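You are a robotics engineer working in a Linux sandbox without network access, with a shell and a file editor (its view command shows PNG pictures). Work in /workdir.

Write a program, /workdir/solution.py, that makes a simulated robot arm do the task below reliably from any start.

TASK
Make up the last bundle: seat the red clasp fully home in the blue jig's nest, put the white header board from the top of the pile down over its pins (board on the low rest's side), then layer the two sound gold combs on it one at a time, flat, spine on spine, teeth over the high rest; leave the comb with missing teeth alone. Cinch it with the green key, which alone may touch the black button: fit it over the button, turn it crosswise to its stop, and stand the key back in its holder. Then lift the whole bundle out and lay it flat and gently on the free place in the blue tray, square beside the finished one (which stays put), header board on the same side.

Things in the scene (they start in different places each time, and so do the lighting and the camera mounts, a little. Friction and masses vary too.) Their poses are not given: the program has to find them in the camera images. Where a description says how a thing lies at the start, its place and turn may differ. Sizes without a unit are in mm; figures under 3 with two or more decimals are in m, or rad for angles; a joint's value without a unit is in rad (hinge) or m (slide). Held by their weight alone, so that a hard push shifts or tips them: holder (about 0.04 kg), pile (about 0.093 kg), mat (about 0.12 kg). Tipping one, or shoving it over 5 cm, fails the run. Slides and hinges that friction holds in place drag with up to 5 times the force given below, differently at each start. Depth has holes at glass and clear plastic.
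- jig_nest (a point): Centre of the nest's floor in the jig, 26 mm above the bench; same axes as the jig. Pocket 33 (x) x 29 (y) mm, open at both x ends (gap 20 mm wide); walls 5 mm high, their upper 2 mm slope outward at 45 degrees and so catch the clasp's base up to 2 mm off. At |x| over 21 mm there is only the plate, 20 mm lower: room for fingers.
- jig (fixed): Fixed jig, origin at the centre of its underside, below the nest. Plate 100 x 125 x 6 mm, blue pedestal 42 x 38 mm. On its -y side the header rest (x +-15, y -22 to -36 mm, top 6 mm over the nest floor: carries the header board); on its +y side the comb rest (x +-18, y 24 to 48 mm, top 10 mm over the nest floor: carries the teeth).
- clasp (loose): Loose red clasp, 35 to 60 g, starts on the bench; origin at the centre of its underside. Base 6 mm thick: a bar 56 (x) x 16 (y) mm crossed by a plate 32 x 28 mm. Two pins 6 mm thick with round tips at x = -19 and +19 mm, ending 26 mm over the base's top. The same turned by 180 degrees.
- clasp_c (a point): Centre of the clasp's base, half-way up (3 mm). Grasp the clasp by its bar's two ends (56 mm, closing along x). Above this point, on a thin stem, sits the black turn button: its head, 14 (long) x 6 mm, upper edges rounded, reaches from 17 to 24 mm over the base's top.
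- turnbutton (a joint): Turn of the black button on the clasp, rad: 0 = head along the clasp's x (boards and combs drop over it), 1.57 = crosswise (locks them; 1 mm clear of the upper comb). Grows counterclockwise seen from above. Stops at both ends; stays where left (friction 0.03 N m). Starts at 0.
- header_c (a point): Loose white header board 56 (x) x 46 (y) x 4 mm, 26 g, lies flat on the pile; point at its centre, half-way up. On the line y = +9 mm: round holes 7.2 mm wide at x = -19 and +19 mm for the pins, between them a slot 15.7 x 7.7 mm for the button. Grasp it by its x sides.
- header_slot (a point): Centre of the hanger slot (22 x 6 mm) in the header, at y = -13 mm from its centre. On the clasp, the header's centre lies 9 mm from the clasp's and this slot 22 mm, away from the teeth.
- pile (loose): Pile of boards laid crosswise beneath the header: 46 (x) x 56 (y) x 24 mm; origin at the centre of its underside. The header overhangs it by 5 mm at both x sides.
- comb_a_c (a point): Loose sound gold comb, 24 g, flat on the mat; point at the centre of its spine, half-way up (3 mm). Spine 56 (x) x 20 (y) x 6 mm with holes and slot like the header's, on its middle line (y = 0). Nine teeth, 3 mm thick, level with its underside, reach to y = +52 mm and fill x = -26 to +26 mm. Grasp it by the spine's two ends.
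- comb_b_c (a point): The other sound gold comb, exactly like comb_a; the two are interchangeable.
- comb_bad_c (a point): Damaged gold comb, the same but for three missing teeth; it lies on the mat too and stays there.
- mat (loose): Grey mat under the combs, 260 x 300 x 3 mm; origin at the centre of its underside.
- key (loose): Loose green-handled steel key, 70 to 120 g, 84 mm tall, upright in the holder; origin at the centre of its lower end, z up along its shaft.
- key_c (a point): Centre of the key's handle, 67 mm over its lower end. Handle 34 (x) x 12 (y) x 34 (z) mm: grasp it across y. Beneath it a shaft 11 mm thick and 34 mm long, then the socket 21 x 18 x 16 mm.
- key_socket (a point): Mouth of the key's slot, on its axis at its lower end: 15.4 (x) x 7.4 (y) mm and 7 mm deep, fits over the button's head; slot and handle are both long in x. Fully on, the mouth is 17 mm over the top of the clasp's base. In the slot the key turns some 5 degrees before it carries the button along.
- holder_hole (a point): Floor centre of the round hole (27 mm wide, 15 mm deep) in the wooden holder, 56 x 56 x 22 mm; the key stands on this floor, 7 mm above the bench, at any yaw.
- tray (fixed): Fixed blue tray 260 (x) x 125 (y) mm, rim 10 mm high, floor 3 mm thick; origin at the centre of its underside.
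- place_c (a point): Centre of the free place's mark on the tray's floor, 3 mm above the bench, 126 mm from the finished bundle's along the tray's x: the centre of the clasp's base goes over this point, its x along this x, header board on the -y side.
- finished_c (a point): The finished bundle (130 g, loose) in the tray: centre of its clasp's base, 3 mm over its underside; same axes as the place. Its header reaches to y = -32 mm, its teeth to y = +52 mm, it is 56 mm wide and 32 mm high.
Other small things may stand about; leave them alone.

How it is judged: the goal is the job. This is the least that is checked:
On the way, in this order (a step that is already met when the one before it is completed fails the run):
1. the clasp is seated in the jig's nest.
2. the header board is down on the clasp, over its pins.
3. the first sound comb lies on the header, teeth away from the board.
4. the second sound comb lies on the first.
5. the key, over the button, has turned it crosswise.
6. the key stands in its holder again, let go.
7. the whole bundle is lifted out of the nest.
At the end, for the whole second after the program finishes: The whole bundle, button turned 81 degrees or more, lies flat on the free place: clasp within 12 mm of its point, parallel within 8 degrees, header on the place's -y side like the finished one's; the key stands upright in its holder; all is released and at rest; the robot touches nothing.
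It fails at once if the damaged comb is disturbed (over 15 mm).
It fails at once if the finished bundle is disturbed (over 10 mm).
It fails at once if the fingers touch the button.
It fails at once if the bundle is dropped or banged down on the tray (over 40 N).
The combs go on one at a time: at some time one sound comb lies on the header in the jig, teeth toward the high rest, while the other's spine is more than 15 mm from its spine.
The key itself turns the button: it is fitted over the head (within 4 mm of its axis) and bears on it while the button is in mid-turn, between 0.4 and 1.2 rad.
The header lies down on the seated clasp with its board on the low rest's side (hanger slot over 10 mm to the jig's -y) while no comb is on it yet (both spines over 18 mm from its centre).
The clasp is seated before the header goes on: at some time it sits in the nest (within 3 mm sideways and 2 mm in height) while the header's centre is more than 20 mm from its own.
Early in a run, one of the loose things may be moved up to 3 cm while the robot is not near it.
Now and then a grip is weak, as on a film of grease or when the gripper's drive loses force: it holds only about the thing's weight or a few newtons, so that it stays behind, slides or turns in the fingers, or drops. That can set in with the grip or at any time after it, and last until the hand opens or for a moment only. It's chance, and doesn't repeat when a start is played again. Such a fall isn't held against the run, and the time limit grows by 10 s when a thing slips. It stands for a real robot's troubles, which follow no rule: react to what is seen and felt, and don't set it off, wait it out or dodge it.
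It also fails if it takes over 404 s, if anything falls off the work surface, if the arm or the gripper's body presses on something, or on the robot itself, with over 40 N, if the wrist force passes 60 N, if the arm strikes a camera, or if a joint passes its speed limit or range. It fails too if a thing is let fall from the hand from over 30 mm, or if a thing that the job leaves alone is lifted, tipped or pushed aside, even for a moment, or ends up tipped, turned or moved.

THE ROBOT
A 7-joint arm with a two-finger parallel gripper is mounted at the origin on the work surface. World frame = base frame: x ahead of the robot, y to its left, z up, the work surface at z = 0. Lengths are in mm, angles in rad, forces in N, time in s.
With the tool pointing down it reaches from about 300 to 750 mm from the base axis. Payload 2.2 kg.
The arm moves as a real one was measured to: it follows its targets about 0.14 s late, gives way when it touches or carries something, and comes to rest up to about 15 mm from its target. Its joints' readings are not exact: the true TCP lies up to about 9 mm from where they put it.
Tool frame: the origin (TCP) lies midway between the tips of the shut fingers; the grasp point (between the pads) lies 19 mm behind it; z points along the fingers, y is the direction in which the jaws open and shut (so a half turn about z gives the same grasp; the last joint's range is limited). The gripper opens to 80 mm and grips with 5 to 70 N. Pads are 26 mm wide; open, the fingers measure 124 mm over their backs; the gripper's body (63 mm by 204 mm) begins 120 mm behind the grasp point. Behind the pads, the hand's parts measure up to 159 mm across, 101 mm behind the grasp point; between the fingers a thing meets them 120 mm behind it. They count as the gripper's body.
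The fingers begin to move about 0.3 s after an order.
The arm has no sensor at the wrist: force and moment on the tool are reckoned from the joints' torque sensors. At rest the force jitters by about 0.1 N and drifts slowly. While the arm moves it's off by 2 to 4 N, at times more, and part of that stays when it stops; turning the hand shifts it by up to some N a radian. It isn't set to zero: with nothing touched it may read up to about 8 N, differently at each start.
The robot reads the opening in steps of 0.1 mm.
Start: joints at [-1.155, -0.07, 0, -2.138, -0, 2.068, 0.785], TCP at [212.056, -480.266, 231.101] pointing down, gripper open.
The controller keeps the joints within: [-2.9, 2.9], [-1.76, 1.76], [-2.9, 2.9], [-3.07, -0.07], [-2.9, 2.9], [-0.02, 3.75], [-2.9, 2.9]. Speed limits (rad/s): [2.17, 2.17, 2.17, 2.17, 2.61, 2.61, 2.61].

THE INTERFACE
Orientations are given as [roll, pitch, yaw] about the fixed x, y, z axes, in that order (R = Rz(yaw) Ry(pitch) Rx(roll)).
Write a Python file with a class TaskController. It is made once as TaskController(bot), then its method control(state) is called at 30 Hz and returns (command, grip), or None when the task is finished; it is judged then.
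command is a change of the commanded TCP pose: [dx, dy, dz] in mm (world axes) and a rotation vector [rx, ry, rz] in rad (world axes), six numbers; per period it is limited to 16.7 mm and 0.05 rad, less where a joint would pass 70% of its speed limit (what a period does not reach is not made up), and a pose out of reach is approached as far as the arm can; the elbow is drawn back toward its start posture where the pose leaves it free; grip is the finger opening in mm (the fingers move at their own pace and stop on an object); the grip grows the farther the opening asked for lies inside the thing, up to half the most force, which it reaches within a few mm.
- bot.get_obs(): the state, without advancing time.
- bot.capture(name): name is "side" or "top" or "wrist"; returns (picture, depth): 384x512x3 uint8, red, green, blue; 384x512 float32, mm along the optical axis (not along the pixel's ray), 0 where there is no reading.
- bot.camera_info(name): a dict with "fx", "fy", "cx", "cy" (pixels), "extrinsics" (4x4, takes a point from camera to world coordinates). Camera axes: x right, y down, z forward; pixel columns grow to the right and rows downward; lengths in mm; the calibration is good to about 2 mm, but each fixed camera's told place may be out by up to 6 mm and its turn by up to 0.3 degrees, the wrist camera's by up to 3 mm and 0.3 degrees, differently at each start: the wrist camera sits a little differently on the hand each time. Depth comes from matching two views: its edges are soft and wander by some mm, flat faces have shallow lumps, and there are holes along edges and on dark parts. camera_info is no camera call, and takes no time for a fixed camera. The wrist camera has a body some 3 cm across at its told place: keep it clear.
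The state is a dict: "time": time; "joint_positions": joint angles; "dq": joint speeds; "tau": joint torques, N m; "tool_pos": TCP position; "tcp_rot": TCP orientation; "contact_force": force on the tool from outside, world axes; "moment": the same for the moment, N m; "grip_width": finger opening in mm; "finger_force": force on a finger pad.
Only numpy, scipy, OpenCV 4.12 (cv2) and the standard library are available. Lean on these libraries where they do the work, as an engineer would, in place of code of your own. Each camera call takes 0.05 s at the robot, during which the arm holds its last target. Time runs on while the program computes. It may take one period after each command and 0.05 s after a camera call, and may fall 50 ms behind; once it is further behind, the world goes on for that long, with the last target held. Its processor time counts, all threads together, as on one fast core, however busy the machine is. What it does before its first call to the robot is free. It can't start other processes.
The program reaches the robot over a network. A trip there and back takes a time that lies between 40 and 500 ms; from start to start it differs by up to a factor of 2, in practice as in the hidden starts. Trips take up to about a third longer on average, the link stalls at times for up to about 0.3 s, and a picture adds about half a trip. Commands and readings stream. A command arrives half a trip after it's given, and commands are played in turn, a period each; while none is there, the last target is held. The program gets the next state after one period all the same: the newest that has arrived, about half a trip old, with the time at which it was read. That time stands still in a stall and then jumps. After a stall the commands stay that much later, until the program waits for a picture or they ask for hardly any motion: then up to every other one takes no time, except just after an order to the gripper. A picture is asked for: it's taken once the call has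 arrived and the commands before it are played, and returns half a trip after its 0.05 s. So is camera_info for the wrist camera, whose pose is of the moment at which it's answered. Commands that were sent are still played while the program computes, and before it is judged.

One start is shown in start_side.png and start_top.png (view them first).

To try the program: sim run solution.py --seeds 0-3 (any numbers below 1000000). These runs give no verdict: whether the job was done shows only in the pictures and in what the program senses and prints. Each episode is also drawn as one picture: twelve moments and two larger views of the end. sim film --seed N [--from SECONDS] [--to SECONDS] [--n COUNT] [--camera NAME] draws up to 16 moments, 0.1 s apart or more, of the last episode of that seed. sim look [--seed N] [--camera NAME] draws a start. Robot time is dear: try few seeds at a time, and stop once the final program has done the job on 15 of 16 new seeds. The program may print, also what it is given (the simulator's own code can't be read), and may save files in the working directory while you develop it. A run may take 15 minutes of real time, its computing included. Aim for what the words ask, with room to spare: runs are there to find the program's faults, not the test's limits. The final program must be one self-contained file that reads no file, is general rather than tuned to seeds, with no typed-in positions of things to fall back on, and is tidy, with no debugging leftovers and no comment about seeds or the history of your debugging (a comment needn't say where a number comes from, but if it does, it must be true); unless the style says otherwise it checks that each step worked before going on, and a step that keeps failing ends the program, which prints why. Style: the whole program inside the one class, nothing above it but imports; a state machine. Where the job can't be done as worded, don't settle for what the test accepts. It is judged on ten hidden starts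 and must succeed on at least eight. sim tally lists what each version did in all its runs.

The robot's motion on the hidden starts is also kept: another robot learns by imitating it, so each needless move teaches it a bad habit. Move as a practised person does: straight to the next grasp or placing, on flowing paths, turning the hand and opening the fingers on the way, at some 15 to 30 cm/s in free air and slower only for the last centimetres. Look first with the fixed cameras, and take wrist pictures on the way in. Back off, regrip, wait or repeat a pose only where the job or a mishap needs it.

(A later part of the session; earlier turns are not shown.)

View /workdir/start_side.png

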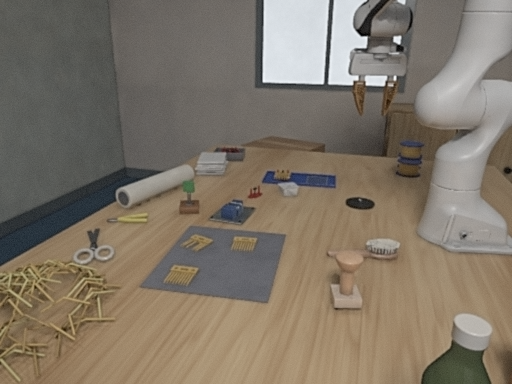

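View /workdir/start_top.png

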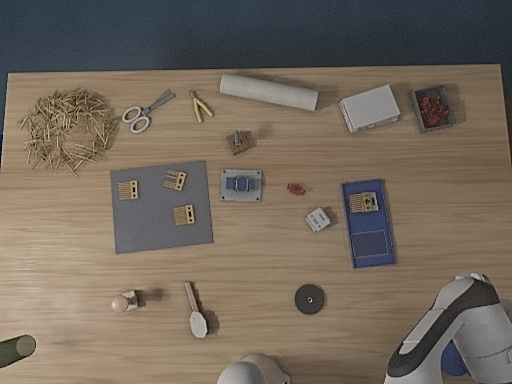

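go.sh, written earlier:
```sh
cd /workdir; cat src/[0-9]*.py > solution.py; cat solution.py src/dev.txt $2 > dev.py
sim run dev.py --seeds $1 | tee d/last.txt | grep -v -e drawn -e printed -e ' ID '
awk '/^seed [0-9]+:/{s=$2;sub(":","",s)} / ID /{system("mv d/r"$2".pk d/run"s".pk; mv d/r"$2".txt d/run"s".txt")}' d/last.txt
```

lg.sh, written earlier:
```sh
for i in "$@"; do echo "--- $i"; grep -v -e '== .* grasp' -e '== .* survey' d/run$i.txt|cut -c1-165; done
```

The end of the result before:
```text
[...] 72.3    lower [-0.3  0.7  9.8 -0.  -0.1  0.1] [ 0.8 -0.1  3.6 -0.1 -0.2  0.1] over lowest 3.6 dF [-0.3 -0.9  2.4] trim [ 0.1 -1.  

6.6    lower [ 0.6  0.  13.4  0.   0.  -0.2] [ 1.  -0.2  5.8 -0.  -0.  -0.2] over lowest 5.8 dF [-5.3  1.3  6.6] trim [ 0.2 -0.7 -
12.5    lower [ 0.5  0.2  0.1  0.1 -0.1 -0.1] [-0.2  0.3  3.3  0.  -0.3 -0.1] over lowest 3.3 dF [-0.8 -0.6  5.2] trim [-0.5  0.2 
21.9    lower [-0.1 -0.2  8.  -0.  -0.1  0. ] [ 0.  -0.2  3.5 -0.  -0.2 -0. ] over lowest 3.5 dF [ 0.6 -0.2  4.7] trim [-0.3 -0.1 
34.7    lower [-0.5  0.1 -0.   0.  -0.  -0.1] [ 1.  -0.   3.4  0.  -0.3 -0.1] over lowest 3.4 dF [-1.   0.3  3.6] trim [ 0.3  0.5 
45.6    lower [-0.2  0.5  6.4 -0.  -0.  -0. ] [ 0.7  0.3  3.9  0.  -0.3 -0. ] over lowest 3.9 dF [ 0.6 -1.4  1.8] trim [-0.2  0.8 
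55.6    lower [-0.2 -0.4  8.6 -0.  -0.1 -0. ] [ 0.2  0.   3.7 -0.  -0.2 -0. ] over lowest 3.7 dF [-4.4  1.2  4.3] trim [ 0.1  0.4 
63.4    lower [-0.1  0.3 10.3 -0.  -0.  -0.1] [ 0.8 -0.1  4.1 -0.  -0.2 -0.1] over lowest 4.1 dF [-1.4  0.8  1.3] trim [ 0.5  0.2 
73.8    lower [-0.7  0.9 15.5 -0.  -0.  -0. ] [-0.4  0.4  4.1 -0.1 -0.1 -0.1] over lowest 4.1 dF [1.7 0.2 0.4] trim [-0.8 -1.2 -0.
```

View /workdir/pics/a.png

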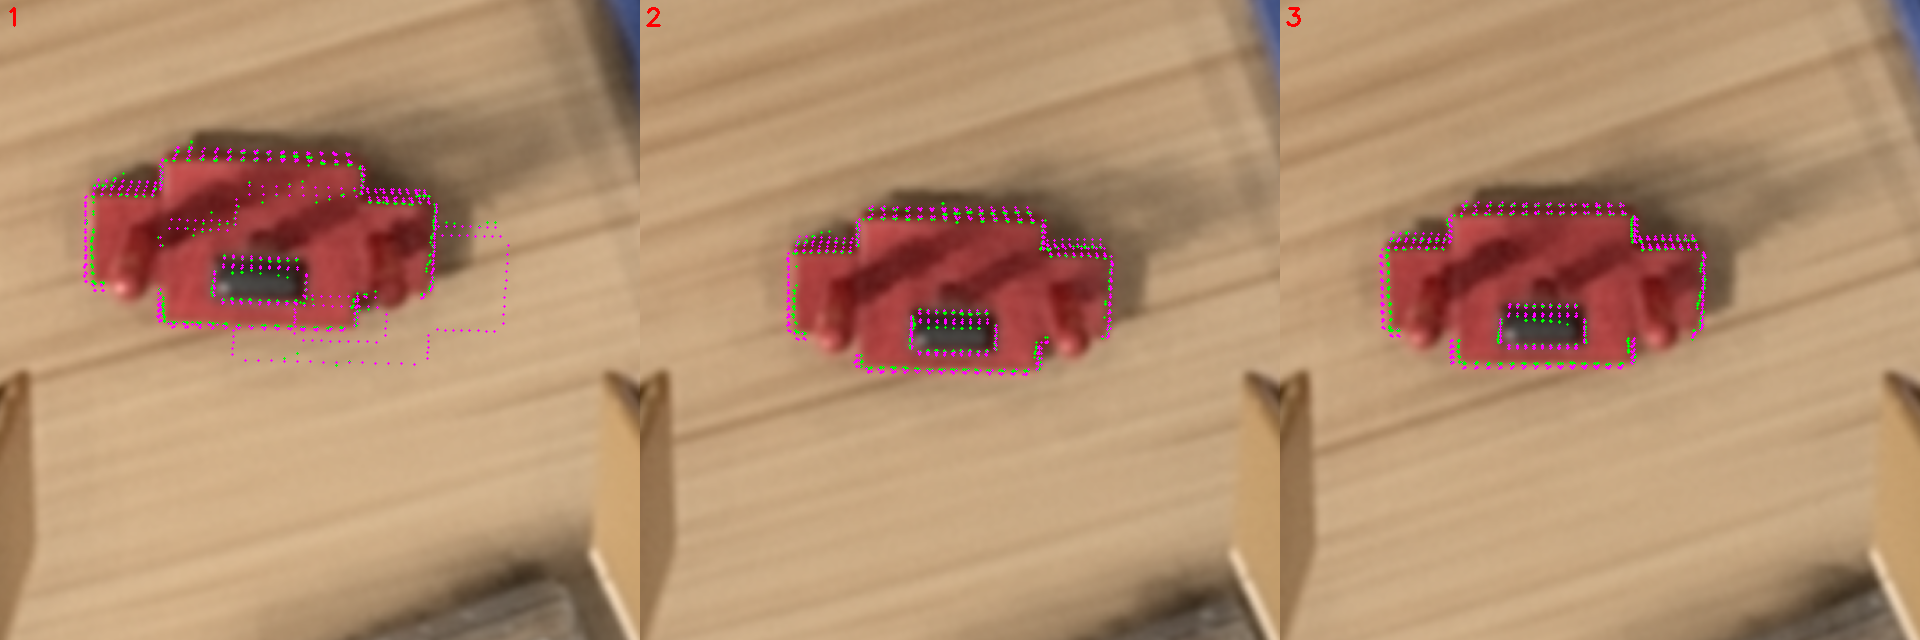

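```bash
cd /workdir; python3 - <<'E'
from ed import *
method('watch_grip','''
    def watch_grip(self):
        """Follow the feel of the grip, and break off the current state when the part is being lost."""
        force, squeeze = self.now["finger_force"], self.now["grip_width"] - self.grip
        if self.grip_is_firm():
            if self.grip_feel == "closing":
                self.grip_feel = "firm"
        elif self.grip_feel == "firm" or (self.grip_feel == "closing" and self.now["time"] > self.grip_time + 1.8):
            self.grip_feel = "unsure"
            just_lifted = self.state == "carry" and np.linalg.norm(self.now["tool_pos"][:2] - self.picked_from[:2, 3]) < 15
            if just_lifted and self.step.target != "holder":
                self.enter(self.setback("the grip is weak", "renew_grip"))
        if force > 0.5:
            self.known[self.step.name] = self.read_hand(self.now) @ self.held
        elif squeeze < 2:
            self.held = None
            self.enter(self.setback("it left the fingers", "recover"))

    def grip_is_firm(self):
        """A sound grip presses hard, or else has squeezed the soft pads to nearly the opening asked for."""
        return self.now["finger_force"] > (20 if self.now["grip_width"] > self.grip + 1 else 9)
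''')
rep("    FIRM_FORCE = 20.0                               # a sound grip presses with 35 N\n","    SQUEEZE = 5.7                                   # any deeper, and soft pads ride up over a thin part's edge\n")
rep("self.step.width - 11,","self.step.width - self.SQUEEZE,")
method('state_put_back','''
    def put_back(self):
        """Lay the part down where it was taken."""
        goal = self.grasp_aim(self.picked_from, 0.11)
        yield from self.travel(goal + np.clip(self.aim[2] - goal[2], 0, 40) * self.UP)
        yield from self.let_go((yield from self.lower_until_stopped(goal[2], 50, 20)))

    def state_renew_grip(self):
        """The grip weakened as the part was lifted: set it down and grasp it again."""
        yield from self.brake()
        if self.grip_is_firm() and self.step.part in ("key", "bundle"):     # tall enough to bear a short slide
            return "carry"
        yield from self.put_back()
        self.known[self.step.name] = self.picked_from
        return "grasp"

    def state_lay_down(self):
        """The part has turned too far in the fingers: set it down and look at it afresh."""
        yield from self.put_back()
        return "approach"
''')
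rep('"put_back")','"lay_down")')
rep('self.grip_feel == "weak" or self.step.setbacks else','self.grip_feel == "weak" else')
rep('''        if height > goal[2] + 2 + max(0, -self.held[2, 3]):
            return self.setback(f"it stopped {height - goal[2]:.0f} mm short of its seat", "carry")
        if height < goal[2] - 2.5:
            self.grip_feel = "weak"
''','''        short = height - goal[2] - max(0, -self.held[2, 3])
        if not -2.5 < short < 2:
            self.grip_feel = "weak"
        if short > 2:
            return self.setback(f"it stopped {short:.0f} mm short of its seat", "carry")
''')
rep('< (0.6 if step.target == "jig" else 1.2)','< step.play')
rep("weight=0.25, aside=0)","weight=0.25, aside=0, play=0.7)");rep("opening=74, top=32)","opening=74, top=32, play=0.9)")
rep("45, 22, 7, **key","45, 22, 7, play=1.2, **key");rep("aside=-6)","aside=-6, play=3)")
E
sed -i 's/"weak"/"unsure"/g' src/*.py; sed -i "s/put_back/renew_grip/" gr.py; bash go.sh 15-22
```

```text
seed 15: ran (79.05 s, 1.75 s of it while the program computed)
  peaks (forces smoothed over 0.04 s; joint_speed as a share of its limit): {'wrist_N': 8.17, 'joint_speed': 0.59}
    button 91.0
seed 16: ran (78.08 s, 3.03 s of it while the program computed)
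  peaks (forces smoothed over 0.04 s; joint_speed as a share of its limit): {'wrist_N': 8.7, 'joint_speed': 0.56}
    button 87.0
seed 17: ran (81.59 s, 2.52 s of it while the program computed)
  peaks (forces smoothed over 0.04 s; joint_speed as a share of its limit): {'wrist_N': 7.85, 'joint_speed': 0.59}
    button 86.0
seed 18: ran (76.5 s, 4.17 s of it while the program computed)
  peaks (forces smoothed over 0.04 s; joint_speed as a share of its limit): {'wrist_N': 7.1, 'joint_speed': 0.58}
    button 90.0
    bundle: the grip is weak; trying again.
seed 19: ran (81.28 s, 2.6 s of it while the program computed)
  peaks (forces smoothed over 0.04 s; joint_speed as a share of its limit): {'wrist_N': 8.05, 'joint_speed': 0.6}
    header: the grip is weak; trying again.
    header: it left the fingers; trying again.
    button 87.0
seed 20: ran (91.49 s, 2.81 s of it while the program computed)
  peaks (forces smoothed over 0.04 s; joint_speed as a share of its limit): {'wrist_N': 8.37, 'joint_speed': 0.63}
    clasp: the grip is weak; trying again.
    clasp: it left the fingers; trying again.
    clasp: the grip is weak; trying again.
    clasp: it left the fingers; trying again.
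    button 88.0
seed 21: ran (73.22 s, 1.95 s of it while the program computed)
  peaks (forces smoothed over 0.04 s; joint_speed as a share of its limit): {'wrist_N': 11.79, 'joint_speed': 0.58}
    button 87.0
seed 22: ran (109.18 s, 3.76 s of it while the program computed)
  peaks (forces smoothed over 0.04 s; joint_speed as a share of its limit): {'wrist_N': 8.54, 'joint_speed': 0.63}
    header: the grip is weak; trying again.
    button 68.0
    key: the button is not crosswise; trying again.
    key: the grip is weak; trying again.
    key: it stopped 4 mm short of its seat; trying again.
    key: it stopped 4 mm short of its seat; trying again.
    key: it stopped 4 mm short of its seat; trying again.
    key: it stopped 4 mm short of its seat; trying again.
    Stopping at the key: too many failed tries, in the last one it stopped 4 mm short of its seat.
8 run
```

```bash
cd /workdir; python3 bt.py 15 16 17 18 19 20 21 22; cp pics/a.png pics/b.png; bash lg.sh 22 | sed -n '/key approach/,$p' | awk '!/fit/ || $3$4!=p; {p=$3$4}' | head -60; python3 tn.py 22 17; cat > ends.py <<'E'
import cv2,glob,sys,os,numpy as np
a=[]
for n in sys.argv[1:]:
    im=cv2.imread(max(glob.glob(f'pics/film_*_{n}.png'),key=os.path.getmtime))[675:];im=cv2.resize(im,None,fx=.8,fy=.8,interpolation=cv2.INTER_AREA);cv2.putText(im,n,(5,50),0,1,(0,0,255),2);a.append(im)
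if len(a)%2:a.append(a[0]*0)
cv2.imwrite('pics/e.png',np.vstack([np.hstack(a[i:i+2]) for i in range(0,len(a),2)]))
E
python3 ends.py 15 16 17 18 19 20 21 22; python3 show.py 22 10,11,14,15,16,17 90
```

View /workdir/pics/b.png

View /workdir/pics/a.png

View /workdir/pics/e.png

```text
15 0.9368421052631579 91.0
16 0.9636363636363636 87.0
17 0.9454545454545454 86.0
18 0.7636363636363637 90.0
19 0.9818181818181818 87.0
20 0.9454545454545454 88.0
21 0.968421052631579 87.0
22 0.9473684210526315 68.0
56.4 == key approach w 50.8 f 20 firm [492.6 -34.   44.8]
59.0    fit 9 key 0.90 [648.5 -36.3  10.4  -0.   -0.1 170.5] d [ 2.3 -3.7  3.4  0.   0.   4.5] inhand [  4.3   3.5 106.8] dq 0.002
60.9 == key carry w 36.0 f 0 closing [648.1 -36.3  62.2]
63.4    fit 10 plate 0.99 [493.5 -39.4   2.6  -0.3  -0.4   5.2] d [ 0.7 -0.8  0.3  0.   0.  -0.2] inhand [  1.    0.6 123.9] dq 0.002
63.4    fit 10 key 0.66 [ 493.   -39.6   74.9    0.1    0.2 -174.5] d [ 0.2 -0.8  0.2 -0.1 -0.2  0. ] inhand [ 0.5  0.8 51.6] dq 0.002
63.4 == key insert w 10.1 f 35 firm [492.3 -38.9 126.5]
65.5    lower [ 0.  -0.1 11.4  0.  -0.1  0.2] [ 0.  -0.2  2.9  0.  -0.2 -0. ] over lowest 2.9 dF [-0.7 -0.2  6.3] trim [-0.  -0.1  0.2] lag 0.54
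65.5 == key turn w 10.1 f 35 firm [492.5 -39.1 102.7]
68.5 == key carry w 10.2 f 35 firm [492.8 -39.  103.6]
71.0    fit 11 holder 0.94 [647.1 -36.4   2.5  -0.4  -0.3   1.1] d [-1.4 -0.2 -0.8 -0.   0.   1.1] inhand [-0.1 -0.8 98.1] dq 0.003
71.0    fit 11 key 0.80 [646.4 -35.3  49.2   0.1   0.4 -76.7] d [-1.   0.3  0.2  0.2 -0.1  0. ] inhand [ 1.2 -1.3 51.5] dq 0.003
71.0 == key insert w 10.1 f 35 firm [648.1 -36.2 100.6]
73.4    lower [-0.3  0.2 13.4 -0.  -0.  -0.1] [ 0.4  0.3  4.5 -0.1 -0.1 -0. ] over lowest 4.5 dF [-1.5 -2.4  2.3] trim [ 0.4 -0.1 -0.2] lag 0.54
73.4 == key release w 10.1 f 35 firm [648.2 -37.   62. ]
73.8 == bundle approach w 10.1 f 35 firm [648.2 -37.   62. ]
76.4    fit 12 bundle 0.95 [491.5 -38.3  28.6  -0.    0.    7.7] d [-1.9  0.3  0.  -0.   0.   2.4] inhand [ 0.4 -2.6 57.4] dq 0.003
76.4 == key approach w 70.0 f 0 firm [494.  -38.4  86. ]
78.5    fit 13 key 0.95 [646.7 -36.6  10.5  -0.1  -0.1 -78.1] d [-0.3 -0.3  0.5 -0.1  0.1 -1.3] inhand [ -1.2   0.1 124.9] dq 0.003
80.4 == key carry w 36.0 f 0 closing [646.3 -36.9  62.5]
81.0 == key renew_grip w 11.1 f 15 unsure [646.4 -36.9  62.3]
84.4    lower [-25.   -0.6  25.7   0.    0.1  -4.3] [ 0.   1.  -0.1  0.1 -0.1 -0. ] over lowest -0.1 dF [-1.  -0.2  0.5] trim [ 0.3 -0.   0. ] lag 0.54
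86.2 == key carry w 36.0 f 0 closing [646.4 -37.5  62.2]
88.7    fit 14 plate 0.98 [492.4 -38.7   2.2  -0.3  -0.4   5.2] d [-1.2 -0.  -0.4  0.  -0.  -0. ] inhand [  1.4  -1.7 124.6] dq 0.001
88.7    fit 14 key 0.63 [ 492.9  -38.4   74.8   -0.1   -0.8 -106.8] d [-0.8  1.4 -0.3 -0.7  0.2  0. ] inhand [ 1.9 -1.2 51.9] dq 0.001
88.7 == key insert w 10.1 f 35 firm [493.4 -40.5 126.8]
90.7    lower [ 0.4 -0.1 11.4 -0.  -0.1 -0. ] [ 0.7 -0.1  7.3 -0.  -0.3 -0.1] over lowest 7.3 dF [-1.   1.9  4.4] trim [ 0.1 -0.5  0.3] lag 0.54
90.7 == key carry w 10.1 f 35 unsure [492.6 -40.4 106.9]
92.4    fit 15 plate 0.97 [493.  -39.6   2.3  -0.3  -0.3   5.3] d [ 0.  -0.   0.1 -0.  -0.   0. ] inhand [  1.    0.2 125.7] dq 0.003
92.4    fit 15 key 0.63 [ 492.7  -39.1   76.4   -0.2   -0.9 -106.8] d [-0.6  0.3  0.3 -0.1  0.   0. ] inhand [ 1.3 -0.3 51.6] dq 0.003
92.4 == key insert w 10.1 f 35 unsure [492.7 -40.5 128. ]
94.9    lower [-0.5 -0.3 11.  -0.  -0.1 -0.1] [-0.1 -1.   7.5 -0.  -0.2 -0.2] over lowest 7.5 dF [-1.4  1.9  6.8] trim [ 0.1 -0.4  0.2] lag 0.54
94.9 == key carry w 10.1 f 35 unsure [492.3 -41.6 106.9]
96.6    fit 16 plate 0.98 [493.  -39.5   2.2  -0.3  -0.4   5.2] d [-0.   0.1 -0.1  0.  -0.  -0. ] inhand [  2.4  -0.7 125.4] dq 0.002
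96.6    fit 16 key 0.66 [ 492.6  -42.7   75.8   -0.2   -2.3 -106.8] d [-0.6 -2.  -0.2 -1.4  0.4 -0. ] inhand [-0.8 -0.2 51.8] dq 0.002
96.6 == key insert w 10.1 f 35 unsure [493.1 -41.9 127.6]
99.1    lower [-0.7 -0.1  7.  -0.  -0.1 -0. ] [ 0.1  0.1  7.5 -0.  -0.2 -0.1] over lowest 7.5 dF [-1.5 -2.   7.6] trim [ 0.3 -0.3  0.1] lag 0.53
99.1 == key carry w 10.1 f 35 unsure [493.1 -38.4 107. ]
100.8    fit 17 plate 0.98 [493.  -39.6   2.2  -0.3  -0.4   5.3] d [ 0.  -0.   0.   0.  -0.   0.1] inhand [ -1.3  -0.4 125.6] dq 0.002
100.8    fit 17 key 0.68 [ 493.4  -39.2   75.9   -0.2   -2.4 -106.8] d [-0.1 -0.  -0.1 -0.1 -0.  -0. ] inhand [-0.8 -0.2 52. ] dq 0.002
100.8 == key insert w 10.1 f 35 unsure [493.9 -38.4 127.8]
103.2    lower [ 0.3  0.1 12.9 -0.  -0.  -0.1] [ 0.2 -0.7  7.2 -0.  -0.2 -0. ] over lowest 7.2 dF [-2.6  1.1  4.9] trim [ 0.2 -0.2  0.1] lag 0.53
103.2 == key carry w 10.1 f 35 unsure [493.1 -39.1 106.9]
105.0    fit 18 plate 0.98 [493.  -39.5   2.5  -0.3  -0.3   5.3] d [-0.   0.   0.2  0.  -0.  -0. ] inhand [ -0.6  -0.5 125.4] dq 0.003
105.0    fit 18 key 0.68 [ 493.   -39.8   76.3   -0.2   -2.5 -106.7] d [-0.4  0.1  0.3 -0.2  0.1 -0. ] inhand [-0.9 -0.4 51.6] dq 0.003
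105.0 == key insert w 10.1 f 35 unsure [493.8 -39.1 127.9]
107.5    lower [-0.1 -0.2 12.  -0.  -0.1  0. ] [ 0.2  0.1  7.3 -0.  -0.2  0.1] over lowest 7.3 dF [-2.  -1.   5.3] trim [ 0.1 -0.1  0.1] lag 0.53
107.5 == key done w 10.1 f 35 unsure [493.3 -38.3 106.9]
mount [  78.2   -8.  -186.8]
22 62.9/56.9/-0.54/10.1 76.1/70.7/-1.12/10.1 89.4/84.5/-0.86/10.1 102.5/97.1/-1.05/10.1 113.0/108.5/-0.61/10.1 117.6/114.4/-0.99/10.2 117.3/117.2/-0.72/10.2 110.4/115.1/-0.13/10.1 101.0/107.3/0.04/10.1 98.0/98.8/-0.15/10.1

17 -0.0/-0.1/0.31/19.6 -0.0/-0.1/0.42/10.1 2.3/-0.0/0.09/10.1 10.6/3.7/-0.31/10.1 23.2/12.5/-0.69/10.1 36.4/27.1/-0.67/10.1 49.6/39.8/-0.79/10.1 62.9/53.0/-0.80/10.1 76.1/67.9/-0.77/10.1 89.4/80.1/-1.02/10.1 102.5/95.5/-1.00/10.1 113.0/106.7/-1.13/10.1 117.6/113.9/-1.34/10.2 117.3/117.0/-1.62/10.2 110.4/115.3/-0.49/10.2 101.0/108.5/-0.59/10.1 98.0/99.3/-0.59/10.1
```

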